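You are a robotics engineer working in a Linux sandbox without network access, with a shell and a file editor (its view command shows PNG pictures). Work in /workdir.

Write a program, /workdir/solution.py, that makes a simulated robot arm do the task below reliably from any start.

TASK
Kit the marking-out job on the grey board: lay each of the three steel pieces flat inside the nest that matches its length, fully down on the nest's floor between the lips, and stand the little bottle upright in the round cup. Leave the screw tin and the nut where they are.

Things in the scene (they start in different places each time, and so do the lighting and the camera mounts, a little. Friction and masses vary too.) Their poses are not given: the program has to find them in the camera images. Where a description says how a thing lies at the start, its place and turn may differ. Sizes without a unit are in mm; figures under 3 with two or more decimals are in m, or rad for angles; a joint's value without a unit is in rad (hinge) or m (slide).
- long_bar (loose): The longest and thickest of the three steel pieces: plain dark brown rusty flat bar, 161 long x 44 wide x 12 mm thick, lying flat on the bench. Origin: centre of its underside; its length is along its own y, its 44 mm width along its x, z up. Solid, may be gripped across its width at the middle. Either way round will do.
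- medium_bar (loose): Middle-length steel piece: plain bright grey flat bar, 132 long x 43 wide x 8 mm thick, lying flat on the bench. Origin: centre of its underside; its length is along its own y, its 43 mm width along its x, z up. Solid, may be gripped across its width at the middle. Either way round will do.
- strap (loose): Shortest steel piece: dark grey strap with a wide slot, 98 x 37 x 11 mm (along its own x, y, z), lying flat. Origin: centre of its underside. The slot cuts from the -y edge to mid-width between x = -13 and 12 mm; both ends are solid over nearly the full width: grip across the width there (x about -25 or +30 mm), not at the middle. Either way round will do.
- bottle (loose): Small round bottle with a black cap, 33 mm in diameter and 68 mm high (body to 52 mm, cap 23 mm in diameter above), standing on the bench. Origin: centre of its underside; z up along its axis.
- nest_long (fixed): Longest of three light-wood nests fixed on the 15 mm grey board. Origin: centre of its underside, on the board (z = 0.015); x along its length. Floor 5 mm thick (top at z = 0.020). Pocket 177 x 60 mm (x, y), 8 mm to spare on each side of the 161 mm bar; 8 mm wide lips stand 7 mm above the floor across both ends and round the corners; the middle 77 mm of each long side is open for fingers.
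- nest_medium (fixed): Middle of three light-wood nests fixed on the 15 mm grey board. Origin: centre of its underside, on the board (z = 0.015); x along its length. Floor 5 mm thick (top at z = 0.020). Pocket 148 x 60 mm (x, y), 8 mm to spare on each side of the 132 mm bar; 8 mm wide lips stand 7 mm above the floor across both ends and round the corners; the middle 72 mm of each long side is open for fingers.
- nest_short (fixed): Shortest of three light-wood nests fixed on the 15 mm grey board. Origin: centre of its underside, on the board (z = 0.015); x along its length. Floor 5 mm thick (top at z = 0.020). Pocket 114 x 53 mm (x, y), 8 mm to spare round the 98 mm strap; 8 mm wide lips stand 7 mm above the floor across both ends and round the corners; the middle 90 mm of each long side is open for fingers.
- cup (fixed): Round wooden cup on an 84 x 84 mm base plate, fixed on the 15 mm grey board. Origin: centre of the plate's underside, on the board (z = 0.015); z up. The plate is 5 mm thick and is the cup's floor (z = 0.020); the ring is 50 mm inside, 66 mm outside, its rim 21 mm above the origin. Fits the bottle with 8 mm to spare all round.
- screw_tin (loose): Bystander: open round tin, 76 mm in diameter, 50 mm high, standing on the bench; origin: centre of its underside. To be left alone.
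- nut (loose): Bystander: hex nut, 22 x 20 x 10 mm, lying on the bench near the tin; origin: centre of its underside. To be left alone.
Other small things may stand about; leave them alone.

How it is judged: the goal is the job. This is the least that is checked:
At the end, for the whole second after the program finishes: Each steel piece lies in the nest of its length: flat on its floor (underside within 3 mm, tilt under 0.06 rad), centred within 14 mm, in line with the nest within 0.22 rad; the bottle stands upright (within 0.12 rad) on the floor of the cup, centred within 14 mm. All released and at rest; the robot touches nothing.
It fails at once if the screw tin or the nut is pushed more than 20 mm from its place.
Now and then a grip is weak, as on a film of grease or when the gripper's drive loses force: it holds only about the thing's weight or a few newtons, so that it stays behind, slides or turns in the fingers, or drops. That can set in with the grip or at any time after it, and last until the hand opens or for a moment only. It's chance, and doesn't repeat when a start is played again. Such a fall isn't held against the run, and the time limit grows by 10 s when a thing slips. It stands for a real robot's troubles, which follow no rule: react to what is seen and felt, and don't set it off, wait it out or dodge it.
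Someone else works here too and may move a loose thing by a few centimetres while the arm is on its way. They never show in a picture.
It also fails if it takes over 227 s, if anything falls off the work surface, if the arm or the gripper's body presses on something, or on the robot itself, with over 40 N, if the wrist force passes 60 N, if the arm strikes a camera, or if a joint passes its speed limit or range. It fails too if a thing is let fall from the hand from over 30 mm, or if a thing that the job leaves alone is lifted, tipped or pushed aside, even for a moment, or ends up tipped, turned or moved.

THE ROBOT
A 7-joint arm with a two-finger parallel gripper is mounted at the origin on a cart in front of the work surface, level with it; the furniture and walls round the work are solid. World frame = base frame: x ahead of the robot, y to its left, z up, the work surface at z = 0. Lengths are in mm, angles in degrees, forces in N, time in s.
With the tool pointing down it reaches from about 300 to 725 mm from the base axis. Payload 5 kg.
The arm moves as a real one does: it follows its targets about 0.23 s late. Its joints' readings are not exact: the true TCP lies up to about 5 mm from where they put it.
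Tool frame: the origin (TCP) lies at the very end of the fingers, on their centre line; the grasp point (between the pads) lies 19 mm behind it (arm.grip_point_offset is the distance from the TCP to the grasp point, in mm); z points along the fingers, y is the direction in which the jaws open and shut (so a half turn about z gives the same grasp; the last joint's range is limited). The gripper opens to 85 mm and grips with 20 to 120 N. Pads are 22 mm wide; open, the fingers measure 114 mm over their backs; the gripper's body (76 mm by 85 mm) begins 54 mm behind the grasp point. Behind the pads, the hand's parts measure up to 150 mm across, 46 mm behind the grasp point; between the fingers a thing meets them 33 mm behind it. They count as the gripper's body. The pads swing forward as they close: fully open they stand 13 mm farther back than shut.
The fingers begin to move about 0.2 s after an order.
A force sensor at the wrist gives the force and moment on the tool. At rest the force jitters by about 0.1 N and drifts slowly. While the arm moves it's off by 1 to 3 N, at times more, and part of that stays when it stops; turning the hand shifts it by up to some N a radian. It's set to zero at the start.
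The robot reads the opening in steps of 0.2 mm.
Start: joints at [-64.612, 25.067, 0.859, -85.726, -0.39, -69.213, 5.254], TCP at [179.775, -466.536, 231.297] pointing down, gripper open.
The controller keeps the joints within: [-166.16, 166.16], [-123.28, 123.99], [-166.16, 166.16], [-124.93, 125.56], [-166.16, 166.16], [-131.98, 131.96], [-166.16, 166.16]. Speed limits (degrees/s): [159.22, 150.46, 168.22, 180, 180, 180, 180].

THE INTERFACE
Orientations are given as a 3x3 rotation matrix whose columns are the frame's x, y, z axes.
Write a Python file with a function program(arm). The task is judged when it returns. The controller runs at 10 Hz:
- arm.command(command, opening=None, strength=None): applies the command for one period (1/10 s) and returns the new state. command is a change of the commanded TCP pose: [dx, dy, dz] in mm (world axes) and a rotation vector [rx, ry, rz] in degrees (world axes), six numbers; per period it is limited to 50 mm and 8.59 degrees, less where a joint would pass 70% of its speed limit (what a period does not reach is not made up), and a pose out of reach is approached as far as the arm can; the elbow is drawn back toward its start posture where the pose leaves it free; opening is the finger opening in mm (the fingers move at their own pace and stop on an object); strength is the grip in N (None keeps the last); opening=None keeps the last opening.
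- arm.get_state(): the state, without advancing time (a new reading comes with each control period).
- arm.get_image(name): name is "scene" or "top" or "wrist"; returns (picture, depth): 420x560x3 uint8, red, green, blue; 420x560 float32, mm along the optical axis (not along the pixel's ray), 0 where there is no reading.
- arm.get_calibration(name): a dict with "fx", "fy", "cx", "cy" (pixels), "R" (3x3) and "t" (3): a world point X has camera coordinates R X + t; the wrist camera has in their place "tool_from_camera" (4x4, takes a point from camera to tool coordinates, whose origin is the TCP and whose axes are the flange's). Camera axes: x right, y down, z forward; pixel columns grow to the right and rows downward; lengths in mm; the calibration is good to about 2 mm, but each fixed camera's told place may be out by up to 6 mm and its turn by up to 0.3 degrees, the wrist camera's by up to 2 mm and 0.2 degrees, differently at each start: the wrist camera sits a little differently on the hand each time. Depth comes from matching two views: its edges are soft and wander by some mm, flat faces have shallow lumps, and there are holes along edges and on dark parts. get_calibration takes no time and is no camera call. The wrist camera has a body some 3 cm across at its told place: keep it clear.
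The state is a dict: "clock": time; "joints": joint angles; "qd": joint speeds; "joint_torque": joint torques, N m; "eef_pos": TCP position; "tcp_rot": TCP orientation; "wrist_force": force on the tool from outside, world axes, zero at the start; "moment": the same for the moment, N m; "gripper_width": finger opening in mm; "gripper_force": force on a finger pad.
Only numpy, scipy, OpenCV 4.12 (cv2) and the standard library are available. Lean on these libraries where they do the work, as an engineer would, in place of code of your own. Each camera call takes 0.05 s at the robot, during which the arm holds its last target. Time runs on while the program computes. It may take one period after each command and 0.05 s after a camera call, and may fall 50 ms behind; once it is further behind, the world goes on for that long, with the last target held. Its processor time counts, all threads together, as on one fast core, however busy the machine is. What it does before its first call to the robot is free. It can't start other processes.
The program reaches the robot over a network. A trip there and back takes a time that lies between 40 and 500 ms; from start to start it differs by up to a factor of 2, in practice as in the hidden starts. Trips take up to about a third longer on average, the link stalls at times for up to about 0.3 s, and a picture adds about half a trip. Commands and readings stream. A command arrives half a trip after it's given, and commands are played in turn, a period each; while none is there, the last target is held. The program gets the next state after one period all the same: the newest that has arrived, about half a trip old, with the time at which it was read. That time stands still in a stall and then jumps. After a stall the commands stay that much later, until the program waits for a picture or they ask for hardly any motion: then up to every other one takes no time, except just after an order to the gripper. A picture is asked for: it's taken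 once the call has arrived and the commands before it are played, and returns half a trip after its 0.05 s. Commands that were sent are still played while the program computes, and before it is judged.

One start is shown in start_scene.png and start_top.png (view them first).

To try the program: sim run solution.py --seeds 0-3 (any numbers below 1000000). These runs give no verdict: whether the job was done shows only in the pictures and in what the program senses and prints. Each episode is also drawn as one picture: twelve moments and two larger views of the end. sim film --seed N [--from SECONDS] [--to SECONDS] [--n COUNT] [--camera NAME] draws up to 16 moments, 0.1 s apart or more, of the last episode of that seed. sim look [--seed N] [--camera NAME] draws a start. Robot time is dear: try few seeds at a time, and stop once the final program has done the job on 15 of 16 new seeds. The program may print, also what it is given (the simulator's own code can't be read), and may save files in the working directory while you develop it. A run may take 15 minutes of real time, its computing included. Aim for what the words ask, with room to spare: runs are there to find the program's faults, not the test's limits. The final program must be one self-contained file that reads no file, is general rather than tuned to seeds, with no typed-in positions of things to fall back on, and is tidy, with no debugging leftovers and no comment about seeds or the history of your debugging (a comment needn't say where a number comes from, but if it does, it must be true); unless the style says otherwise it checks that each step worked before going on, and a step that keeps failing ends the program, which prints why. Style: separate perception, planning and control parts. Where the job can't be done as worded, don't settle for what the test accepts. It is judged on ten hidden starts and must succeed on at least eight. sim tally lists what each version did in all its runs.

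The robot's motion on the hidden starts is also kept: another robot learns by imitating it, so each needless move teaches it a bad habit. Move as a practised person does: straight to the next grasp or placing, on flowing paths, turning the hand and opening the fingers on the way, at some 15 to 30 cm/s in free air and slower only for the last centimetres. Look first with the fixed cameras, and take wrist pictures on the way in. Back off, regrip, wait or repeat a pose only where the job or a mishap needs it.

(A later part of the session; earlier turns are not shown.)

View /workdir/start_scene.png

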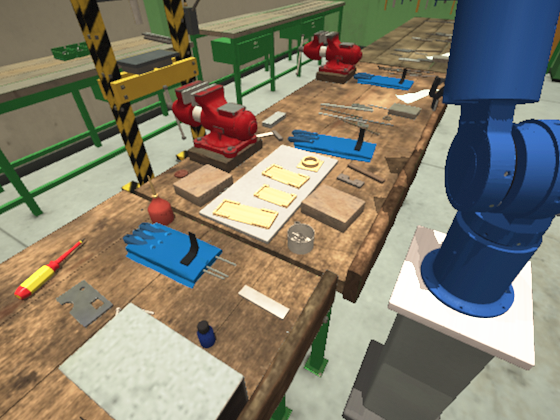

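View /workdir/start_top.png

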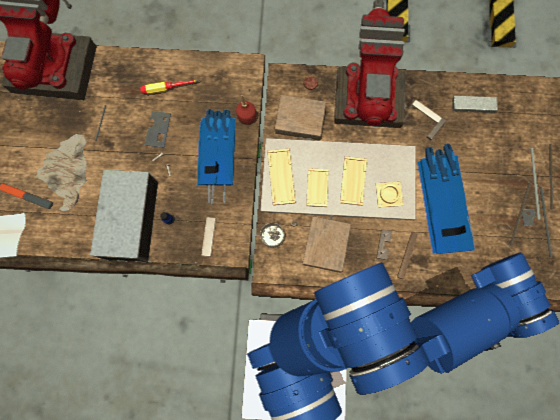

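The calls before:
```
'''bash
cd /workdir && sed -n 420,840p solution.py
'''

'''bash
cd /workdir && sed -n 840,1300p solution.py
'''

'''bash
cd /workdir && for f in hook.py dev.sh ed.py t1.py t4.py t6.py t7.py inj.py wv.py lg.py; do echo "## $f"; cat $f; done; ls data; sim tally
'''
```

```text


def locate_bottle(view, guess, radius):
    """Pose of the bottle, standing, leaning or lying, within radius of the guess, or None."""
    close = view.near(guess[:, 3], radius + BOTTLE.height)
    points, colours = view.points[close], view.colours[close]
    blue, navy = tints(colours)[0], is_navy(colours)
    if navy.sum() < 60:
        return None
    middle = np.median(points[navy], axis=0)
    distance = np.linalg.norm(points - middle, axis=1)
    body = points[navy & (distance < 45)]
    cap = points[(distance < 52) & ~navy & (blue > -0.12) & (blue < 0.2) & (points[:, 2] > middle[2] - 12)
                 & (colours.max(1) < 0.7 * np.median(colours[navy].max(1)))]
    if len(body) < 60 or len(cap) < 15:
        return None

    cap_middle = np.median(cap, axis=0)
    around = points[np.abs(np.linalg.norm(points[:, :2] - cap_middle[:2], axis=1) - 30) < 12, 2]
    ground = np.percentile(around[around > -9], 20)
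    top = np.percentile(cap[:, 2], 80)
    lid = cap[cap[:, 2] > top - 2.5]
    if top - body[:, 2].min() > 50 and np.ptp(lid[:, :2], axis=0).min() > 15:
        top = np.median(lid[:, 2])
        base = ground if abs(top - BOTTLE.height - ground) < 2.5 else top - BOTTLE.height
        return pose((*np.percentile(lid[:, :2], [3, 97], axis=0).mean(0), base))

    def off_axis(p, q):
        return np.linalg.norm(np.cross(q - p[:3], unit(p[3:])), axis=1)

    inner = middle + 13 * unit(middle - view.eye)
    fit = least_squares(lambda p: np.r_[off_axis(p, body) - BOTTLE.width / 2,
                                        0.3 * (off_axis(p, cap) - BOTTLE_CAP / 2)],
                        [*inner, *unit(cap_middle - middle)], loss="cauchy", f_scale=0.7, max_nfev=40).x
    axis, cap = unit(fit[3:]), cap[off_axis(fit, cap) < BOTTLE_CAP / 2 + 2]
    if len(cap) < 15 or np.median(np.abs(off_axis(fit, body) - BOTTLE.width / 2)) > 1.5:
        return None
    end = np.percentile((cap - fit[:3]) @ axis, 97)
    across = unit(np.cross([0, 0, 1.0], axis))
    return pose_from_axes(fit[:3] + (end - BOTTLE.height) * axis, np.cross(across, axis), axis)


def locate_part(view, part, guess, radius):
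    return locate_bottle(view, guess, radius) if part.round else locate_steel(view, part, guess, radius)


def nest_relief(part, x, y, blur):
    """Height of the nest above the board at points of its own frame."""
    def within(distance):
        return expit(-distance / blur)

    if part.round:
        ring = np.abs(np.hypot(x, y) - (part.pocket[0] + LIP_WIDTH) / 2) - LIP_WIDTH / 2
        return PLATE * within(box_distance(x, y, CUP_PLATE, CUP_PLATE)) + CUP_RING_HEIGHT * within(ring)
    pocket = box_distance(x, y, *part.pocket)
    lips = within(-pocket) * within(part.finger_gap / 2 - np.abs(x))
    return within(pocket - LIP_WIDTH) * (PLATE + LIP_HEIGHT * lips)


def locate_nest(view, part, guess):
    """Pose of the centre of the nest's floor, or None."""
    x0, y0, yaw0 = *guess[:2, 3], bearing(guess[:, 0])
    low = view.points[:, 2] < BOARD_TOP + PLATE + CUP_RING_HEIGHT + 8
    edge = box_distance(*in_plane(view.points, x0, y0, yaw0), *part.pocket)
    grey = low & (edge < 60) & (view.points[:, 2] > 8) & (tints(view.colours)[0] > -0.17)
    if grey.sum() < 200:
        return None
    board = np.median(view.points[grey, 2])
    points = view.points[low & (edge < 36) & (view.points[:, 2] > board - 3)]
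    points = points[np.random.default_rng(0).permutation(len(points))[:5000]]

    few = points[:700]
    shifts = np.array(list(product(range(-24, 25, 3), repeat=2))) + [x0, y0]
    relief = nest_relief(part, *in_plane(few, shifts[:, :1], shifts[:, 1:], yaw0), 1.5)
    start = shifts[np.argmin(np.minimum(np.abs(few[:, 2] - board - relief), 5).sum(1))]

    def misfit(p):
        u, v = in_plane(points, *p[:3])
        return p[3] + p[4] * u / 100 + p[5] * v / 100 + nest_relief(part, u, v, 0.8) - points[:, 2]

    fit = least_squares(misfit, [*start, yaw0, board, 0, 0], loss="cauchy", max_nfev=15)
    raised = points[:, 2] > board + PLATE + 4
    raised &= box_distance(*in_plane(points, *fit.x[:3]), *part.pocket) < LIP_WIDTH
    if raised.sum() < 30 or np.mean(np.abs(fit.fun) < 2) < 0.6:
        return None
    return pose((*fit.x[:2], fit.x[3] + PLATE), fit.x[2])


def locate_between_fingers(view, part, gripped):
    """Pose in the tool frame of the part between the fingers, or None. The pads leave it free
    only to slide and turn in the tool's x-z plane, where the face seen shows as a line."""
    if part.round and tilt(gripped) < 160:
        return None     # gripped aslant, the bottle may be seen end on
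    x, y, z = view.local.T
    if part.round:
        chosen = (np.abs(y) < 5) & is_navy(view.local_colours)
    else:
        chosen = (np.abs(y) < part.width / 2 - 3) & ((z > -42) | (np.abs(x) > 24))
    points = view.local[chosen & (np.hypot(x, z) < 110)][:, [0, 2]]
    if len(points) < 50:
        return None
    pads = np.array([0, -12.0 if part.round else -4.0])
    lines = np.arange(2, 30) if part.round else np.arange(-6, 20)
    best = (0, None, None)
    for angle in np.radians(np.arange(40, 140, 2) if part.round else np.arange(-50, 104, 2)):
        normal = np.array([np.sin(angle), -np.cos(angle)])
        counts = np.convolve(np.histogram((points - pads) @ normal, lines)[0], [1, 1], "valid")
        if counts.max() > best[0]:
            best = (counts.max(), normal, pads + normal * lines[np.argmax(counts) + 1])
    count, normal, origin = best
    if count < 30:
        return None
    for _ in range(3):
        face = points[np.abs((points - origin) @ normal) < 1.6]
        origin = face.mean(0)
        fitted = np.linalg.svd(face - origin, full_matrices=False)[2][1]
        normal = fitted * np.sign(fitted @ normal)
    along = np.array([-normal[1], normal[0]])
    spread = np.sort((face - origin) @ along)
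    runs = np.split(spread, 1 + np.flatnonzero(np.diff(spread) > (8 if part.round else 2.5)))
    run = max(runs, key=len)
    if np.ptp(run) < 15:
        return None
    near_end, far_end = np.percentile(run, [0.3, 99.7])
    if along[1] > 0.4:      # an end that points down is seen at a grazing angle, which cuts it short
        far_end = np.clip(near_end + part.length, far_end + 3, far_end + (3 if part.round else 7))
    end = origin + along * far_end
    along, normal, end = (np.array([v[0], 0, v[1]]) for v in (along, normal, end))
    if part.round:
        return pose_from_axes(end - normal * part.width / 2, normal, -along)
    return pose_from_axes(end - along * part.length / 2 - normal * part.height, along, normal)


def is_unmoved(seen, gripped):
    """Whether the bottle sits in the fingers as it was gripped, as far as the picture can tell."""
    offset = inv(gripped) @ seen
    return tilt(offset) < 5 and np.linalg.norm(offset[:3, 3]) < 5


def is_seated(part, found, nest):
    """Whether a part at this pose rests on the floor of its nest, inside the lips."""
    offset = inv(nest) @ found
    if part.round:
        return np.hypot(*offset[:2, 3]) < 10 and abs(offset[2, 3]) < 6 and tilt(offset) < 6
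    return (abs(offset[0, 3]) < 9 and abs(offset[1, 3]) < 9 and abs(offset[2, 3]) < 2.5
            and tilt(offset) < 2 and abs(wrap(bearing(offset[:, 0]), 180)) < 3)


# ===================================================================================== planning

class Terrain:
    """Height map of all that the hand has to keep clear of."""

    GRID = Grid((140, -760), (960, 760), 2.0)
    FIXED_VIEW_NOISE = 28.0

    def __init__(self, views, board):
        coarse = FixedView.GRID
        z = np.nan_to_num(self.GRID.heights(np.vstack([v.points for v in views]), highest=True))
        z = cv2.morphologyEx(z, cv2.MORPH_CLOSE, np.ones((5, 5), np.uint8))
        base = (BOARD_TOP + PLATE) * grow(board, 2)[coarse.index(self.GRID.xy)]
        self.z = np.where(z > base + self.FIXED_VIEW_NOISE, z, base).astype(np.float32)

    def add(self, view):
        mean, highest = (self.GRID.heights(view.points, highest) for highest in (False, True))
        z = np.where(highest > mean + 4, highest, mean)     # thin walls count by their tops
        self.z = np.where(np.isnan(z) | (self.z > view.tool[2, 3] + 60), self.z, z)

    def footprint(self, part, T, margin):
        window = self.GRID.window(T[:, 3], 140)
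        xy = self.GRID.xy[window]
        if part.round:
            axis = T[:2, 2] * BOTTLE.height
            u, v = in_plane(xy, *(T[:2, 3] + axis / 2), bearing(axis))
            beyond = np.maximum(np.abs(u) - np.linalg.norm(axis) / 2, 0)
            return window, np.hypot(beyond, v) < part.width / 2 + margin
        u, v = in_plane(xy, *T[:2, 3], bearing(T[:, 0]))
        return window, box_distance(u, v, part.length, part.width) < margin

    def remove(self, part, T, margin=4.0):
        """Take a part off the map, but not what hangs over it."""
        window, cells = self.footprint(part, T, margin)
        outline, z = apply(T, part_points(part))[:, 2], self.z[window]
        cells &= z < outline.max() + (15 if part.round else 3)
        z[cells] = np.minimum(z[cells], outline.min())

    def put(self, part, T):
        window, cells = self.footprint(part, T, 0)
        z = self.z[window]
        z[cells] = np.maximum(z[cells], apply(T, part_points(part))[:, 2].max())

    def gaps(self, points, above):
        """Distance from each point to the cells that are higher than above; 0 inside them."""
        window = self.GRID.window(points.mean(0), 200)
        z = self.z[window]
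        rim = (z > above) & (cv2.morphologyEx(z, cv2.MORPH_GRADIENT, np.ones((3, 3), np.uint8)) > 2)
        under = self.z[self.GRID.index(points)]
        gaps = np.where(under > above, np.maximum(points[:, 2] - under, 0), np.inf)
        if rim.any():
            aside = cdist(points[:, :2], self.GRID.xy[window][rim])
            k, cell = np.nonzero(aside < 30)
            np.minimum.at(gaps, k, np.hypot(aside[k, cell], np.maximum(points[k, 2] - z[rim][cell], 0)))
        return gaps

    def lowest_safe(self, hands, points, gap):
        """For each hand pose, the least TCP height that keeps these tool points a gap clear."""
        wide = cv2.dilate(self.z, np.ones((15, 15), np.uint8))
        heights = []
        for hand in hands:
            world = apply(hand_matrix(hand), points)
            heights.append(hand[2] + np.max(wide[self.GRID.index(world)] + gap - world[:, 2]))
        return np.array(heights)


def part_points(part):
    """Points that outline a part in its own frame."""
    if part.round:
        turn = np.radians(np.arange(0, 360, 45))
        ring = part.width / 2 * np.column_stack([np.cos(turn), np.sin(turn)])
        return np.array([[*xy, z] for xy in ring for z in (0, part.height / 2, part.height)])
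    return np.array(list(product(np.linspace(-0.5, 0.5, 17) * part.length,
                                 np.linspace(-0.5, 0.5, 3) * part.width, (0, part.height))))


class HandShape:
    """Fingers, links, body and camera as points in the tool frame, each with the room it needs."""

    def __init__(self, camera):
        self.camera = camera

    def spheres(self, opening, closing_to=None):
        inner, tip, knuckle = opening / 2, -pad_setback(opening), 52 + 0.27 * opening
        # (y, z, half width in x, room) of each row of points, from the fingertips to the wrist
        rows = [(inner + 1, tip - up, PAD_HALF, 2) for up in (0, 8, 16)]
        rows += [(inner + 8 + up / 7, tip - up, PAD_HALF, 3) for up in (0, 5, 10, 16, 22, 28)]
        rows += [(inner + 15, tip - 35, 13, 4), (inner + 24, tip - 42, 14, 5), (inner + 34, tip - 47, 14, 5),
                 (knuckle, -66, 15, 6), (knuckle + 4, -88, 18, 6)]
        rows += [(y, -z, 38, 6) for y in (14, 43) for z in (73, 100, 130, 160)]
        rows += [(y, -190, 50, 10) for y in (17, 50)]
        if closing_to is not None:
            rows += [(gap / 2 + 1, -pad_setback(gap), PAD_HALF, 2)
                     for gap in np.arange(closing_to + 4, opening, 8)]
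        spheres = [(x * half, side * y, z, room) for y, z, half, room in rows
                   for side in (-1, 1) for x in np.linspace(-1, 1, 5)]
        spheres += [(*(self.camera + shift), 24) for shift in np.vstack([np.eye(3), -np.eye(3)]) * 12]
        spheres = np.array(spheres)
        return spheres[:, :3], spheres[:, 3]


@dataclass
class Grip:
    hand: np.ndarray        # hand pose at the grip
    opening: float          # finger opening on the way in
    held: np.ndarray        # the part's pose in the tool frame


def cheapest(options, extra_cost):
    """The option with the least total of its own cost and extra_cost, and that extra cost."""
    best = (np.inf, None, np.inf)
    for cost, option in sorted(options, key=lambda item: item[0]):
        if cost >= best[0]:
            break
        extra = extra_cost(option)
        if cost + extra < best[0]:
            best = (cost + extra, option, extra)
    return best[1:]


class Planner:
    NO_ROOM = 100.0             # cost of a pose that would touch something
    OPENINGS = ((24, 0), (16, 3), (10, 8))      # (opening beyond the part's width, cost)
    PICK_HOVER, PLACE_HOVER, OVERVIEW = 92.0, 58.0, 200.0
    CRUISE_HEIGHT = 82.0
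    SET_DOWN_GAP = 0.3
    JAM_SLOPE = 33.0            # a piece that slopes less than this slides freely on its low end
    RELEASE = 14.0              # extra opening that lets a part go
    CRUISE, RISE, SINK, CREEP, TURN = 240.0, 170.0, 120.0, 40.0, 65.0   # mm/s, and degrees/s

    def __init__(self, terrain, camera):
        self.terrain, self.shape = terrain, HandShape(camera)

    @staticmethod
    def reachable(hand):
        """Whether the arm holds this pose with its elbow and wrist well inside their ranges."""
        pointing = hand_matrix(hand)[:3, 2]
        wrist = hand[:3] - WRIST_TO_TCP * pointing - [0, 0, SHOULDER_HEIGHT]
        span = np.linalg.norm(wrist)
        if not 0.48 < span / (UPPER_ARM + FOREARM) < 0.985:
            return False
        droop = np.arccos((span ** 2 + FOREARM ** 2 - UPPER_ARM ** 2) / (2 * span * FOREARM))
        forearm = pose(yaw=bearing(wrist), pitch=np.degrees(np.arcsin(wrist[2] / span) - droop))[:3, 0]
        bend = np.degrees(np.arccos(forearm @ pointing))
        return 18 < bend < 120 and abs(hand[3] - bearing(hand)) < 140 and abs(hand[4]) < 62

    def crowding(self, hand, opening, width, ignore_below=-np.inf):
        """Cost of the room that the hand lacks here as its fingers move between opening and width."""
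        points, room = self.shape.spheres(opening, width)
        T = hand_matrix(hand)
        world = apply(T, points)
        share = np.min(self.terrain.gaps(world, max(world[:, 2].min() - 0.5, ignore_below)) / room)
        return 30 * max(0.0, 1 - share) + self.NO_ROOM * (share < 0.5)

    def holds(self, part, T, yaw_now):
        """(cost, pose of the part in the tool frame) of each way to hold the part."""
        if part.round and tilt(T) < 5:
            for turn in range(-180, 180, 15):
                grip = pose((0, 0, part.tip_height), yaw_now + turn - bearing(T[:, 0]), 0, 180)
                yield 0, inv(grip)
        elif part.round:
            for slant, flip in product((0, 15, 30, 45, 60), (0, 180)):
                grip = pose((0, 0, 36), 0, slant) @ pose((0, 0, -9), flip, 0, 180)
                yield 0.2 * abs(slant - tilt(T) / 2), inv(grip)
        else:
            stances = (0, part.tip_height), (8, part.tip_height), (15, part.tip_height), (0, part.height - 4)
            for (along, cost), (lean, tips), flip in product(part.grips, stances, (0, 180)):
                tcp = tips + PAD_HALF * np.sin(np.radians(lean)) - pad_setback(part.width)
                cost += 0.8 * lean + 14 * (tips > part.tip_height)
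                yield cost, inv(pose(yaw=flip) @ pose((along, 0, tcp), 0, lean, 180))

    def grip(self, part, T, nest, now, rough=False):
        """The best grip on a part that also lets it be set down in its nest. With a rough pose,
        only what stands tall counts."""
        ignore_below = T[2, 3] + BOTTLE.height + 10 if rough else apply(T, part_points(part))[:, 2].min() + 3
        options = []
        for cost, held in self.holds(part, T, now[3]):
            hand = hand_vector(T @ inv(held))
            if self.reachable(hand):
                cost += 0.12 * abs(hand[3] - now[3]) + 0.06 * abs(hand[3] - bearing(hand))
                options += [(cost + tight, (hand, part.width + spare, held))
                            for spare, tight in self.OPENINGS]

        def crowding(option):
            hand, opening, held = option
            cost = self.crowding(hand, opening, part.width, ignore_below)
            return cost if cost >= self.NO_ROOM and not rough else cost + self.set_down(part, held, nest, hand)[1]

        option, cost = cheapest(options, crowding)
        return Grip(*option) if cost < self.NO_ROOM or (rough and option) else None

    def set_down(self, part, held, nest, now):
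        """The hand pose that puts a held part in its nest, and the cost of the room it lacks."""
        options = []
        for turn in range(0, 360, 15 if part.round else 180):
            hand = hand_vector(nest @ pose((0, 0, self.SET_DOWN_GAP), turn) @ inv(held))
            if self.reachable(hand):
                options.append((0.06 * abs(hand[3] - now[3]) + 0.03 * abs(hand[3] - bearing(hand)), hand))
        lips = nest[2, 3] + 25      # the grips themselves keep the fingers off the lips and the ring
        return cheapest(options, lambda hand: self.crowding(hand, part.width + self.RELEASE, None, lips))

    def lay_down(self, part, held, planned, nest, now):
        """Hand poses that put a steel piece down as it now sits in the fingers. One that has turned
        there is landed on its low end and swung down about it. One that hangs steeply would jam,
        so it is first drawn over the nest's lip, which turns it back."""
        planned = planned @ pose(yaw=180 * (planned[0, 0] < 0))
        turned = np.degrees(Rotation.from_matrix(held[:3, :3] @ planned[:3, :3].T).as_rotvec()[1])
        pads = np.array([0, 0, -4.0])
        level = pose(pads, pitch=turned) @ pose(-pads) @ held
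        hand, _ = self.set_down(part, level, nest, now)
        if hand is None:
            raise GiveUp(f"the nest of the {part.name} is out of reach")
        hand[2] = max(hand[2], nest[2, 3] + 1.5 + PAD_HALF * np.sin(np.radians(abs(hand[4]))))
        slope, low_end = abs(turned), -np.sign(turned)
        if slope < 4:
            return [hand]
        axes, gripped = (hand_matrix(hand) @ level)[:3, :3], apply(inv(level), pads)

        def sloping(angle, along, height):
            """The hand pose with the piece at this slope and its low end at this place in the nest."""
            piece = pose((low_end * along, 0, height), pitch=-low_end * angle)
            shift = apply(piece, gripped - [low_end * part.length / 2, 0, 0]) - gripped
            return hand + [*axes @ shift, 0, 0, 0]

        hands = []
        if slope > self.JAM_SLOPE + 5:
            lip, hook = -part.pocket[0] / 2, 3.5
            hands = [sloping(angle, lip + hook / np.tan(np.radians(angle)) + 8 * (k == 0), LIP_HEIGHT - hook)
                     for k, angle in enumerate([slope, *np.linspace(slope, self.JAM_SLOPE, 7)])]
            slope = self.JAM_SLOPE
            hands.append(sloping(slope, part.length / 2, LIP_HEIGHT - hook))
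        return hands + [sloping(angle, part.length / 2, 1) for angle in np.linspace(slope, min(slope, 8), 4)]

    def turn_over(self, T, nest, now):
        """For a lying bottle that cannot be stood up from where it is: a grip from straight above,
        and a level place and direction to lay it in from which it can."""
        z = self.terrain.z[::5, ::5]
        xy = Terrain.GRID.xy[::5, ::5]
        level = cv2.dilate(z, disc(5)) - cv2.erode(z, disc(5)) < 4
        level &= (z < BOARD_TOP + PLATE) & (np.abs(np.linalg.norm(xy, axis=-1) - 500) < 80)
        spots = np.column_stack([xy[level], z[level] + BOTTLE.width / 2])
        spots = spots[np.argsort(np.linalg.norm(spots - T[:3, 3], axis=1))][::15][:8]
        options = []
        for flip in 0, 180:
            held = inv(pose((0, 0, 30), 0, 90) @ pose((0, 0, -10), flip, 0, 180))
            hand = hand_vector(T @ inv(held))
            if self.reachable(hand):
                options += [(0.1 * abs(hand[3] - now[3]) + tight, Grip(hand, BOTTLE.width + spare, held))
                            for spare, tight in self.OPENINGS]
        grip, cost = cheapest(options, lambda option: self.crowding(option.hand, option.opening, BOTTLE.width))
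        if cost < self.NO_ROOM:
            for spot, side in product(spots, (90, -90)):
                lying = pose(spot, bearing(spot) + side, -90) @ pose((0, 0, -BOTTLE.height / 2))
                hand = hand_vector(lying @ inv(grip.held)) + [0, 0, 1, 0, 0, 0]
                if self.reachable(hand) and self.grip(BOTTLE, lying, nest, hand):
                    return grip, hand, lying
        return None

    def way_out(self, part, T, grip):
        """The shortest level shift that brings a gripped part out from under anything above it."""
        outline = apply(T, part_points(part))
        if part.round or self.terrain.gaps(outline, outline[:, 2].max() + 4).min() > 3:
            return None
        for distance, turn in product(range(10, 90, 10), range(0, 360, 30)):
            shift = pose(yaw=turn)[:3, 0] * distance + [0, 0, 3]
            if (self.terrain.gaps(outline + shift, T[2, 3] + 4).min() > 7
                    and self.crowding(grip.hand + [*shift, 0, 0, 0], part.width, None) == 0):
                return shift
        return None

    def envelope(self, opening, part=None, held=None, swing=False):
        """Tool points of the hand and its load; with swing, also of where a load that is held
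        off its middle would hang if it turned in the fingers."""
```

```text
        off its middle would hang if it turned in the fingers."""
        points = [self.shape.spheres(opening)[0]]
        if part is not None:
            points.append(apply(held, part_points(part)))
            if swing and not part.round and abs(held[0, 3]) > 20:
                points.append([(x, y, 60) for x in (0, held[0, 3]) for y in (-15, 15)])
        return np.vstack(points)

    def hover(self, hand, envelope, height, back=15.0):
        """A safe pose above this one from which the wrist camera sees what lies under it."""
        above = np.r_[apply(hand_matrix(hand), np.array([-back, 0, -height])), hand[3:]]
        above[2] = max(above[2], self.terrain.lowest_safe([above], envelope, 20)[0])
        return above

    def overview(self, place):
        """A high pose from which the wrist camera sees a wide patch round this place."""
        radius = np.clip(np.linalg.norm(place[:2]) + 15, 380, 650)
        hand = np.array([*unit(place[:2]) * radius, 0, bearing(place), 0, 0])
        return self.hover(hand, self.envelope(85), self.OVERVIEW, 0)

    def route(self, start, goal, envelope):
        """(pose, speed) waypoints: straight up if the hand is low, then straight across in the
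        lowest arch that clears everything."""
        share = np.linspace(0, 1, 3 + int(np.linalg.norm((goal - start)[:4]) / 15))
        hands = start + share[:, None] * (goal - start)
        hands[:, :2] *= np.maximum(1, 330 / np.linalg.norm(hands[:, :2], axis=1))[:, None]
        hands[[0, -1]] = start, goal
        z = self.terrain.lowest_safe(hands, envelope, 20)
        from_ends = np.minimum(share, 1 - share) * np.linalg.norm((goal - start)[:2])
        z = np.where(from_ends > 50, np.maximum(z, self.CRUISE_HEIGHT), z)
        z[0], z[-1] = max(z[0], start[2], min(start[2] + 36, 62)), max(z[-1], goal[2])
        arch = [0]
        while arch[-1] < len(z) - 1:
            k = arch[-1]
            arch.append(k + 1 + int(np.argmax((z[k + 1:] - z[k]) / (share[k + 1:] - share[k]))))
        hands[:, 2] = np.interp(share, share[arch], z[arch])
        waypoints = [(hands[0], self.RISE)] + [(hand, self.CRUISE) for hand in hands[1:]]
        return waypoints + [(goal, self.SINK)]

    def descent(self, start, goal, envelope):
        """Waypoints from the hover pose: line up while sinking, then down, the last bit slowly."""
        lined_up = goal + [0, 0, 36, 0, 0, 0]
        if np.linalg.norm((goal - start)[:2]) > 25 or abs(goal[3] - start[3]) > 10:
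            waypoints = self.route(start, lined_up, envelope)
        else:
            lined_up[2] = min(max(lined_up[2], self.terrain.lowest_safe([goal], envelope, 12)[0]), start[2])
            waypoints = [(lined_up, self.RISE)]
        return waypoints + [(goal + [0, 0, 9, 0, 0, 0], self.SINK), (goal, self.CREEP)]

    @classmethod
    def trajectory(cls, start, waypoints, period):
        """Hand poses, one per period, along the waypoints with rounded corners and soft ends."""
        poses = np.array([start] + [hand for hand, _ in waypoints])
        steps = np.diff(poses, axis=0)
        durations = np.maximum(np.linalg.norm(steps[:, :3], axis=1) / [speed for _, speed in waypoints],
                               np.linalg.norm(steps[:, 3:], axis=1) / cls.TURN)
        times = np.r_[0, np.cumsum(durations + 1e-6)]
        ticks = np.linspace(0, times[-1], int(np.ceil(times[-1] / period)) + 1)
        path = np.column_stack([np.interp(ticks, times, column) for column in poses.T])
        path = np.pad(path, ((2, 2), (0, 0)), mode="edge")
        return ndimage.convolve1d(path, np.array([1, 2, 2, 2, 1]) / 8, axis=0, mode="nearest")[1:]


# ====================================================================================== control

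class Robot:
    """Streams hand poses and finger orders to the arm, and takes its pictures."""

    PERIOD = 0.1
    SETTLE = 5              # periods that the arm needs to come to rest on its target
    CATCH_UP = 2            # periods by which a finger order trails the end of a move
    BUMP = 12.0             # N
    GRIP = 25.0             # N: ample for these parts, yet slides before it presses hard
    WIDTH_TOLERANCE, EMPTY = 4.0, 6.0

    def __init__(self, arm):
        self.arm, self.state = arm, arm.get_state()
        self.wrist_camera = arm.get_calibration("wrist")
        self.target = hand_vector(self.tool())
        self.opening = self.state["gripper_width"]
        self.last_held_at = None
        self.load_width, self.force_in_air = None, self.state["wrist_force"]

    def tool(self):
        return pose_from_axes(self.state["eef_pos"], *self.state["tcp_rot"][:, [0, 2]].T)

    def step(self, hand):
        turn = hand_matrix(hand)[:3, :3] @ hand_matrix(self.target)[:3, :3].T
        change = np.r_[hand[:3] - self.target[:3], Rotation.from_matrix(turn).as_rotvec(degrees=True)]
        self.state = self.arm.command(change, opening=min(self.opening, 85), strength=self.GRIP)
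        self.target = hand
        if (self.load_width and self.state["gripper_force"] > 1
                and self.state["gripper_width"] > self.load_width - self.WIDTH_TOLERANCE):
            self.last_held_at = self.state["eef_pos"].copy()

    def hold(self, periods):
        for _ in range(periods):
            self.step(self.target)

    def load_lost(self):
        return self.load_width is not None and self.state["gripper_width"] < self.EMPTY

    def load_slipping(self):
        return (self.load_width is not None and self.state["gripper_force"] < 1
                and self.state["gripper_width"] < self.load_width - 2)

    def dropped(self):
        self.load_width = None
        return Dropped(self.last_held_at)

    def push(self):
        return np.linalg.norm(self.state["wrist_force"] - self.force_in_air)

    def move(self, waypoints, opening=None):
        """Follow the waypoints; if the load slips, stop, and draw back from anything touched or
        about to be. A new opening is ordered once the fingers are well on their way."""
        path = Planner.trajectory(self.target, waypoints, self.PERIOD)
        start = self.state["eef_pos"].copy()
        for k, hand in enumerate(path):
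            if opening is not None and k == min(5, len(path) // 3):
                self.opening = opening
            self.step(hand)
            bumped = self.push() > self.BUMP and np.linalg.norm(self.state["eef_pos"] - start) > 3
            if bumped or self.load_slipping() or self.load_lost():
                ahead = path[min(k + 1, len(path) - 1)] - hand
                if bumped or hand[2] < min(Planner.CRUISE_HEIGHT, path[0, 2]):
                    for earlier in path[k::-2][1:7]:
                        self.step(earlier)
                else:
                    for share in 0.6, 0.25:
                        self.step(self.target + share * ahead)
                self.hold(self.CATCH_UP)
                if self.load_lost() or self.load_slipping():
                    raise self.dropped()
                if self.load_width:
                    self.load_width = self.state["gripper_width"]
                raise Bumped("the hand touched something" if bumped else "it moved in the fingers")

    def close(self):
        """Close the fingers and return their width. The pads swing forward as they close, so the
        hand eases up meanwhile, lest they press the part onto the bench."""
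        self.hold(self.CATCH_UP)
        self.opening, before = 0, self.state["gripper_width"]
        for k in range(30):
            last = self.state
            self.step(self.target + [0, 0, 0.45 * (k < 3), 0, 0, 0])
            width = self.state["gripper_width"]
            still = self.state["clock"] > last["clock"] and abs(width - last["gripper_width"]) < 0.5
            if width < before - 2 and (still or self.state["gripper_force"] > 0.7 * self.GRIP):
                break
        return width

    def let_go(self, opening):
        """Open the fingers, and give them the time to do it."""
        self.hold(self.CATCH_UP)
        self.load_width, self.opening = None, opening
        self.hold(self.SETTLE)

    def look(self, settle=True):
        """A wrist picture from the target pose."""
        self.hold(self.SETTLE * settle)
        for _ in range(2):
            picture, depth = self.arm.get_image("wrist")
            self.state = self.arm.get_state()
            reached = hand_vector(self.tool())
            if np.abs(reached - self.target).max() < 4:
                break
            self.hold(self.SETTLE)
        else:
            self.target = reached       # the arm could not go all the way: carry on from where it is
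        if self.push() < self.BUMP / 2:
            self.force_in_air = self.state["wrist_force"]
        return WristView(picture, depth, self.wrist_camera, self.tool())

    def survey(self):
        tcp = self.state["eef_pos"]
        shots = [(*self.arm.get_image(name), self.arm.get_calibration(name)) for name in ("top", "scene")]
        return [FixedView(*shot, tcp) for shot in shots]


class Job:
    """Takes each part to its nest, and tries again after a mishap."""

    ATTEMPTS = 5
    SWEEP = (460, (-44, -22, 0, 22, 44)), (630, (30, 5, -25))    # (radius, bearings) of a full search
    NEAR, WIDE = 75.0, 240.0    # search radius in a close view and in an overview

    def __init__(self, arm):
        self.robot = Robot(arm)
        views = self.robot.survey()
        self.board, self.nests = survey_board(views[0])
        self.guesses = survey_parts(views, self.board)
        self.terrain = Terrain(views, self.board)
        self.planner = Planner(self.terrain, self.robot.wrist_camera["tool_from_camera"][:3, 3])
        self.lost = {}          # where to start looking for parts that have gone astray
        if BOTTLE in self.guesses:
            self.terrain.put(BOTTLE, self.guesses[BOTTLE])

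    def run(self):
        left, failures = list(PARTS), dict.fromkeys(PARTS, 0)
        postponed = dict.fromkeys(PARTS, 0)
        while left:
            part = min(left, key=lambda p: (postponed[p], failures[p] == 0, self.rank(p)))
            try:
                self.kit(part)
                left.remove(part)
                print(f"{part.name}: in place")
            except StepFailed as failure:
                print(f"{part.name}: {failure}")
                failures[part] += 1
                postponed[part] += isinstance(failure, Blocked)
                if failures[part] == self.ATTEMPTS:
                    raise GiveUp(f"the {part.name} failed {self.ATTEMPTS} times: {failure}") from failure
        self.robot.move([(self.robot.target + [0, 0, 70, 0, 0, 0], Planner.RISE)])

    def rank(self, part):
        """The nearest first, but the bottle late, since in its cup it would stand in the way."""
        if part not in self.guesses:
            return np.inf
        return np.linalg.norm(self.guesses[part][:2, 3] - self.robot.target[:2]) + 1000 * part.round

    def kit(self, part):
        found = self.approach(part)
        if not is_seated(part, found, self.nests[part]):
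            try:
                grip = self.planner.grip(part, found, self.nests[part], self.robot.target)
                if grip is None and part.round and self.turn_bottle(found):
                    found = self.approach(part)
                    grip = self.planner.grip(part, found, self.nests[part], self.robot.target)
                if grip is None:
                    self.terrain.put(part, found)
                    raise Blocked("there is no room to grip it")
                self.pick(part, grip)
                self.place(part, grip, self.planner.way_out(part, found, grip))
            except Dropped as drop:
                if part.round or np.linalg.norm(drop.where[:2] - grip.hand[:2]) > 30:
                    self.lost[part] = drop.where
                raise
        self.terrain.put(part, self.nests[part])

    def look_from(self, hand, opening, part=None):
        """Go to this pose with empty fingers, take a picture and bring the map up to date,
        forgetting where the given part was thought to be."""
        envelope = self.planner.envelope(opening)
        self.robot.move(self.planner.route(self.robot.target, hand, envelope), opening)
        view = self.robot.look()
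        if part is not None:
            self.terrain.remove(part, self.guesses[part], 12)
        self.terrain.add(view)
        return view

    def approach(self, part):
        """Bring the hand over a part, ready to grip it, and return the part's exact pose."""
        if part in self.lost or part not in self.guesses:
            self.guesses[part] = self.search(part)
        guess, planner = self.guesses[part], self.planner
        grip = planner.grip(part, guess, self.nests[part], self.robot.target, rough=True)
        if grip is None:
            view = self.look_from(planner.overview(guess[:3, 3]), 85, part)
        else:
            hover = planner.hover(grip.hand, planner.envelope(grip.opening), Planner.PICK_HOVER)
            view = self.look_from(hover, grip.opening, part)
        found = locate_part(view, part, guess, self.NEAR)
        if found is None:
            self.lost[part] = guess[:3, 3]
            raise StepFailed("it is not where it was expected")
        self.guesses[part] = found
        self.terrain.remove(part, found)
        return found

    def search(self, part):
        """Rough pose of a missing part: look where it was last known, then with the fixed
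        cameras, then all along the bench."""
        def overlook(place):
            view = self.look_from(self.planner.overview(place), 85)
            return locate_part(view, part, pose(place), self.WIDE)

        found = overlook(self.lost.pop(part)) if part in self.lost else None
        if found is None:
            seen = survey_parts(self.robot.survey(), self.board).get(part)
            places = [pose(yaw=angle)[:3, 0] * radius for radius, angles in self.SWEEP for angle in angles]
            for place in places if seen is None else [seen[:3, 3]] + places:
                found = overlook(place)
                if found is not None:
                    break
            else:
                raise GiveUp(f"the {part.name} is nowhere to be seen")
        return found

    def pick(self, part, grip):
        robot, planner = self.robot, self.planner
        robot.opening = grip.opening
        robot.move(planner.descent(robot.target, grip.hand, planner.envelope(grip.opening)))
        width = robot.close()
        if abs(width - part.width) > robot.WIDTH_TOLERANCE:
            robot.let_go(grip.opening)
            self.terrain.put(part, self.guesses[part])
            raise StepFailed(f"the fingers closed to {width:.0f} mm")
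        robot.load_width, robot.last_held_at = width, grip.hand[:3]

    def place(self, part, grip, way_out):
        """Carry the part to its nest, set it down, let go and check that it lies right."""
        robot, planner, held = self.robot, self.planner, grip.held
        lead = [] if way_out is None else [(robot.target + [0, 0, 3, 0, 0, 0], 15),
                                           (robot.target + [*way_out, 0, 0, 0], 80)]
        for _ in range(self.ATTEMPTS):
            try:
                envelope = planner.envelope(part.width, part, held, swing=True)
                hand, _ = planner.set_down(part, grip.held, self.nests[part], robot.target)
                hover = planner.hover(hand, envelope, Planner.PLACE_HOVER)
                robot.move(lead + planner.route(lead[-1][0] if lead else robot.target, hover, envelope))
                view = robot.look()
                held = None if robot.load_lost() else locate_between_fingers(view, part, grip.held)
                if held is None and (robot.load_lost() or robot.state["gripper_force"] < 1):
                    raise robot.dropped()
                if held is None or (part.round and is_unmoved(held, grip.held)):
                    held = grip.held
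                self.lower(part, held, grip.held, view)
                break
            except Bumped as bump:
                print(f"{part.name}: {bump}")
                lead = []
        else:
            raise GiveUp(f"the {part.name} could not be set down")

        robot.let_go(part.width + Planner.RELEASE)
        view = robot.look(settle=False)
        self.guesses[part] = self.nests[part]
        rest = locate_between_fingers(view, part, grip.held)
        if rest is None or not is_seated(part, view.tool @ rest, self.nests[part]):
            self.terrain.put(part, self.nests[part])
            raise StepFailed("it could not be seen to lie right in its nest")

    def lower(self, part, held, planned, view):
        robot, planner = self.robot, self.planner
        nest = locate_nest(view, part, self.nests[part])
        if nest is None:
            raise GiveUp(f"the nest of the {part.name} is not where it was seen")
        self.nests[part] = nest
        if part.round:
            hand, _ = planner.set_down(part, held, nest, robot.target)
            hands = [planner.set_down(part, planned, nest, robot.target)[0] if hand is None else hand]
        else:
            hands = planner.lay_down(part, held, planned, nest, robot.target)
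        robot.move(planner.descent(robot.target, hands[0], planner.envelope(part.width, part, held))
                   + [(hand, 1.5 * Planner.CREEP) for hand in hands[1:]])

    def turn_bottle(self, found):
        """Lay a fallen bottle so that it can be stood up; returns whether that could be done."""
        robot, planner = self.robot, self.planner
        plan = planner.turn_over(found, self.nests[BOTTLE], robot.target) if tilt(found) > 70 else None
        if plan is None:
            return False
        grip, hand, lying = plan
        self.pick(BOTTLE, grip)
        envelope = planner.envelope(BOTTLE.width, BOTTLE, grip.held)
        robot.move(planner.route(robot.target, hand + [0, 0, 10, 0, 0, 0], envelope) + [(hand, Planner.CREEP)])
        robot.let_go(BOTTLE.width + Planner.RELEASE)
        self.guesses[BOTTLE] = lying
        self.terrain.put(BOTTLE, lying)
        return True


def program(arm):
    try:
        Job(arm).run()
    except (GiveUp, StepFailed) as reason:
        print(f"Stopped: {reason}")
```

```text
## hook.py

import pickle,os,time
np.set_printoptions(suppress=True,precision=1,linewidth=200)
_G={}
def _sh(T): return None if T is None else np.r_[T[:3,3],Rotation.from_matrix(T[:3,:3]).as_euler('ZYX',degrees=True)]
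def _clk(): return '%5.1f'%_G['r'].state['clock']
def _wrap(name,fmt):
    f=globals()[name]
    def g(*a):
        r=f(*a); print(_clk(),name,fmt(a,r)); return r
    globals()[name]=g
_wrap('locate_part',lambda a,r:(a[1].name,_sh(r),None if r is None else (r-a[2])[:2,3]))
_wrap('locate_nest',lambda a,r:(_sh(r),None if r is None else (r-a[2])[:2,3]))
_wrap('locate_between_fingers',lambda a,r:_sh(r))
_is=is_seated
def is_seated(p,f,n):
    r=_is(p,f,n); o=inv(n)@f
    if np.hypot(*o[:2,3])<60: print('   seated',r,_sh(o))
    return r
_ri=Robot.__init__
def _i(self,arm):
    _ri(self,arm); _G['r']=self; _G['n']=0; _G['log']=[]
    _G['d']='data/r%d'%abs(arm.get_calibration('top')['t'][0]*1000); os.makedirs(_G['d'],exist_ok=True); print(_G['d'])
Robot.__init__=_i
_st=Robot.step
def _s(self,h):
    _st(self,h); _G['log'].append((h,self.opening,self.state))
Robot.step=_s
_wi=WristView.__init__
def _w(self,*a):
    _G['n']+=1; pickle.dump(a,open(_G['d']+'/w%02d.pkl'%_G['n'],'wb')); pickle.dump(_G['log'],open(_G['d']+'/log.pkl','wb')); _wi(self,*a)
WristView.__init__=_w
_fi=FixedView.__init__
def _f(self,*a):
    _G['f']=_G.get('f',0)+1; pickle.dump(a,open(_G['d']+'/f%02d.pkl'%_G['f'],'wb')); _fi(self,*a)
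FixedView.__init__=_f
_pk=Job.pick
def _p(self,part,grip):
    print('   grip',grip.hand,grip.opening,'held',_sh(grip.held)); _pk(self,part,grip); print(_clk(),'  width',self.robot.load_width,'push %.1f'%self.robot.push())
Job.pick=_p
_wo=Planner.way_out
def _o(self,*a):
    r=_wo(self,*a)
    if r is not None: print('   way out',r)
    return r
Planner.way_out=_o
## dev.sh
cat solution.py hook.py $2 > dev.py; sim run dev.py --seeds $1 | sed 's/array(//g;s/, \+/ /g'
## ed.py
s=open('solution.py').read()
def rep(a,b):
    global s
    assert s.count(a)==1,(s.count(a),a)
    s=s.replace(a,b)
def between(a,b,new):
    global s
    i=s.index(a);j=s.index(b,i) if b else len(s); s=s[:i]+new+s[j:]
def save(): open('solution.py','w').write(s)
## t1.py
import sys,time,pickle,numpy as np,cv2,glob
import solution as S
from o import ortho
rows=[]
for f in sys.argv[1:]:
    d=pickle.load(open(f,'rb')); t=time.process_time()
    views=[S.FixedView(*d[c],d[c+'_cal'],d['state']['eef_pos']) for c in('top','scene')]
    t1=time.process_time()
    sc=[];bc=S.best_cell
    def b(*a):
        r=bc(*a);sc.append(round(float(r[0]),2));return r
    S.best_cell=b
    board,nests=S.survey_board(views[0]);t2=time.process_time(); g=S.survey_parts(views,board);t3=time.process_time(); T=S.Terrain(views,board); S.best_cell=bc
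    print(f,sc,len(g),np.round([t1-t,t2-t1,t3-t2,time.process_time()-t3],2))
    im=ortho(d['top'][0][...,::-1].copy(),d['top_cal'],12,res=1.3,x1=800)
    for k,(D,isn) in enumerate(((nests,1),(g,0))):
        for p,P in D.items():
            L,W=np.add(p.pocket,16) if isn else (p.length,p.width)
            c=S.apply(P,np.array([[L,W,0],[L,-W,0],[-L,-W,0],[-L,W,0]])/2)
            cv2.polylines(im,[np.int32(np.c_[(650-c[:,1])/1.3,(800-c[:,0])/1.3])],True,[(0,0,255),(0,255,0),(255,0,255),(255,255,0)][S.PARTS.index(p)],1)
    rows.append(im)
if len(rows)%2: rows.append(rows[0]*0)
cv2.imwrite('pics/a.png',np.vstack([np.hstack(rows[i:i+2]) for i in range(0,len(rows),2)]))
## t4.py
import pickle,sys,time,numpy as np,solution as S
np.set_printoptions(suppress=True,precision=1,linewidth=200)
def sh(T): return None if T is None else np.r_[T[:3,3],S.Rotation.from_matrix(T[:3,:3]).as_euler('ZYX',degrees=True)]
bc=S.best_cell
def b(*a):
    r=bc(*a);print('[%.2f]'%r[0],end=' ');return r
def V(d,k): return S.WristView(*pickle.load(open(f'data/{d}/w{k:02d}.pkl','rb')))
def W(d):
    vs=[S.FixedView(*pickle.load(open(f'data/{d}/f{k:02d}.pkl','rb'))) for k in(1,2)]
    board,nests=S.survey_board(vs[0]); T=S.Terrain(vs,board); return T,S.Planner(T,np.array([84.8,8.8,-142.5])),nests
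if __name__=='__main__':
  S.best_cell=b
  for d,ks in(('r662',(4,5,6,7)),('r49589',(14,15,16))):
    for k in ks:
        v=V(d,k)
        for p in S.PARTS[:3]: print(d,k,p.name,sh(S.locate_part(v,p,v.tool,240)))
  S.best_cell=bc
  for d,ks,p,g in(('r20753',(3,4),S.MEDIUM,(550,-102,0)),('r60252',(18,19),S.BOTTLE,(454,164,0))):
    T,P,nests=W(d)
    for k in ks: v=V(d,k);T.add(v)
    f=S.locate_part(v,p,S.pose(g),75);T.remove(p,f);t=time.process_time();now=S.hand_vector(v.tool);g=P.grip(p,f,nests[p],now);print(sh(f),g and (g.hand,g.opening,sh(g.held)),time.process_time()-t)
    if p.round: r=P.turn_over(f,nests[p],now); print(r and (r[0].hand,r[0].opening,r[1],sh(r[2])),time.process_time()-t)
## t6.py
from t4 import *
import glob,cv2
np.set_printoptions(precision=2)
def pads(im,dep,cal,w):
    L=S.apply(cal['tool_from_camera'],S.camera_points(dep,cal))[dep>0]; g=im[dep>0].astype(float).mean(1)
    x,y,z=L.T; z=z-(-S.pad_setback(w)); out=[]
    for sg in(1,-1):
        m=(abs(x-11)<5)&(y*sg>w/2+2)&(y*sg<w/2+5.5)&(z>-52)&(z<-15)
        if m.sum()<50: out+=[np.nan]*3;continue
        lo=np.median(g[m&(z<-45)]); hi=np.median(g[m&(z>-33)])
        b=g[m]>(lo+hi)/2; zz=np.sort(z[m]); e=zz[min((~b).sum(),len(zz)-1)]
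        out+=[np.median(x[m&(z>-35)]),e,hi/lo]
    return np.array(out)
for d in sorted(glob.glob('data/r*')):
    log=pickle.load(open(d+'/log.pkl','rb')); P=np.array([s['eef_pos'] for _,_,s in log]); print(d)
    for k in (1,2,3,4,7):
        im,dep,cal,T=pickle.load(open(f'{d}/w{k:02d}.pkl','rb'))
        i=np.argsort(np.linalg.norm(P-T[:3,3],axis=1))[0]; w=log[i][2]['gripper_width']
        v=S.WristView(im,dep,cal,T); z=v.points[:,2]; h=np.histogram(z,np.arange(5,25,.2)); bz=h[1][np.argmax(h[0])]
        h=np.histogram(z,np.arange(-9,5,.2)); b0=h[1][np.argmax(h[0])]
        print('  ',k,round(w,1),pads(im,dep,cal,w),'bench %.1f board %.1f'%(b0,bz),T[2,3].round())
## t7.py
from t4 import *
import cv2
from o import ortho
d='r48632'
A=[pickle.load(open(f'data/{d}/f{k:02d}.pkl','rb')) for k in(1,2)]; vs=[S.FixedView(*a) for a in A]
board,n=S.survey_board(vs[0]); S.best_cell=b; g=S.survey_parts(vs,board); print({p.name:sh(T) for p,T in g.items()})
rows=[]
for v,a in zip(vs,A):
    bl,pu,z=v.bench_tints(9.); rust=np.clip(np.minimum(bl/.08+pu/.06-1,(0.26-bl)/.06),-1,1); bench=(z>-18)&(z<26)&~S.grow(board,2)&(bl<.55)
    f=lambda x:cv2.cvtColor(cv2.resize(x.clip(0,255).astype('u1')[::-1,::-1],None,fx=2,fy=2,interpolation=0),8)
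    rows.append(np.hstack([ortho(a[0][...,::-1].copy(),a[2],9,160,820,-660,660,1.5),f(np.where(bench,rust,-.3)*127+128)]))
im=pickle.load(open('data/r79343/w01.pkl','rb'))[0]
rows.append(cv2.resize(im[250:400,60:500,::-1],None,fx=4,fy=4))
cv2.imwrite('pics/a.png',np.vstack(rows))
## inj.py

# fault injection: first carry of each part gets a loosened grip
_F={'done':set(),'t':None}
_rng=np.random.default_rng()
_pl=Job.place
def _place(self,part,grip,wo):
    if part not in _F['done'] and part in PLAN:
        _F['done'].add(part); k0,n,extra=PLAN[part]; k0=int(_rng.integers(*k0)); _F['t']=[-k0,n,self.robot.load_width+extra]; print('   INJECT',part.name,k0,n,extra)
    try: _pl(self,part,grip,wo)
    finally: _F['t']=None
Job.place=_place
_st2=Robot.step
def _s2(self,h):
    t=_F['t']; o=self.opening
    if t and o==0:
        if 0<=t[0]<t[1]: self.opening=t[2]
        t[0]+=1
    _st2(self,h); self.opening=o
Robot.step=_s2
## wv.py
import pickle,sys,numpy as np,cv2,solution as S
o=[]
for k in sys.argv[2:]:
    im,dep,cal,T=pickle.load(open(f'data/{sys.argv[1]}/w{int(k):02d}.pkl','rb'))
    W=S.apply(T@cal['tool_from_camera'],S.camera_points(dep,cal))
    z=cv2.applyColorMap(np.clip((W[...,2]+5)*255/70,0,255).astype(np.uint8),cv2.COLORMAP_TURBO); z[dep==0]=0
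    v=S.WristView(im,dep,cal,T); c=np.full((420,560,3),255,'u1'); q=v.local[abs(v.local[:,1])<6]
    cv2.line(c,(200,0),(200,420),(0,0,255));cv2.line(c,(0,150),(560,150),(0,0,255))
    for p in q: cv2.circle(c,(int(200+2.5*p[0]),int(150+2.5*p[2])),1,(0,0,0),-1)
    o.append(np.hstack([im[...,::-1],z,c]))
cv2.imwrite('pics/a.png',np.vstack(o))
## lg.py
import pickle,sys,numpy as np
np.set_printoptions(suppress=True,precision=1,linewidth=200)
L=pickle.load(open(f'data/{sys.argv[1]}/log.pkl','rb'))
for h,o,s in L:
    if any(float(a.split('-')[0])<=s['clock']<=float(a.split('-')[1]) for a in sys.argv[2:]): print('%.2f'%s['clock'],h[:5],o,s['eef_pos'],s['wrist_force'],'%.1f %.1f'%(s['gripper_width'],s['gripper_force']))
ex0.pkl
g0.pkl
g1.pkl
g2.pkl
g3.pkl
g4.pkl
g5.pkl
g6.pkl
g7.pkl
log.pkl
p_01.pkl
p_02.pkl
p_03.pkl
p_04.pkl
p_05.pkl
p_06.pkl
p_07.pkl
p_08.pkl
p_09.pkl
p_10.pkl
p_11.pkl
p_12.pkl
p_13.pkl
p_14.pkl
p_15.pkl
p_16.pkl
p_17.pkl
p_18.pkl
p_19.pkl
p_20.pkl
r20753
r27517
r32042
r41009
r46556
r48632
r49300
r49473
r49589
r60252
r662
r6844
r70693
r79343
version 1, grab.py: 1 runs, on seeds 0; peak wrist force 0 N, highest fall 0 mm, largest shift of a thing to be left alone 0 mm
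version 2, grab.py: 7 runs, on seeds 1-7; peak wrist force 0 N, highest fall 0 mm, largest shift of a thing to be left alone 0 mm
version 3, ex.py: 1 runs, on seeds 0; peak wrist force 61 N, highest fall 0 mm, largest shift of a thing to be left alone 0 mm
version 4, ex.py: 1 runs, on seeds 0; peak wrist force 24 N, highest fall 0 mm, largest shift of a thing to be left alone 0 mm
version 5, dev.py: 1 runs, on seeds 0; peak wrist force 44 N, highest fall 39 mm, largest shift of a thing to be left alone 0 mm
version 6, dev.py: 4 runs, on seeds 0-3; peak wrist force 41 N, highest fall 8 mm, largest shift of a thing to be left alone 0 mm
version 7, dev.py: 4 runs, on seeds 4-7; peak wrist force 68 N, highest fall 68 mm, largest shift of a thing to be left alone 7 mm
version 8, dev.py: 4 runs, on seeds 4-7; peak wrist force 62 N, highest fall 51 mm, largest shift of a thing to be left alone 0 mm
version 9, dev.py: 3 runs, on seeds 5-7; peak wrist force 60 N, highest fall 32 mm, largest shift of a thing to be left alone 35 mm
version 10, dev.py: 3 runs, on seeds 5-7; peak wrist force 60 N, highest fall 43 mm, largest shift of a thing to be left alone 0 mm
version 11, dev.py: 6 runs, on seeds 100-105; peak wrist force 60 N, highest fall 0 mm, largest shift of a thing to be left alone 0 mm
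The program as it stands hasn't run.
```

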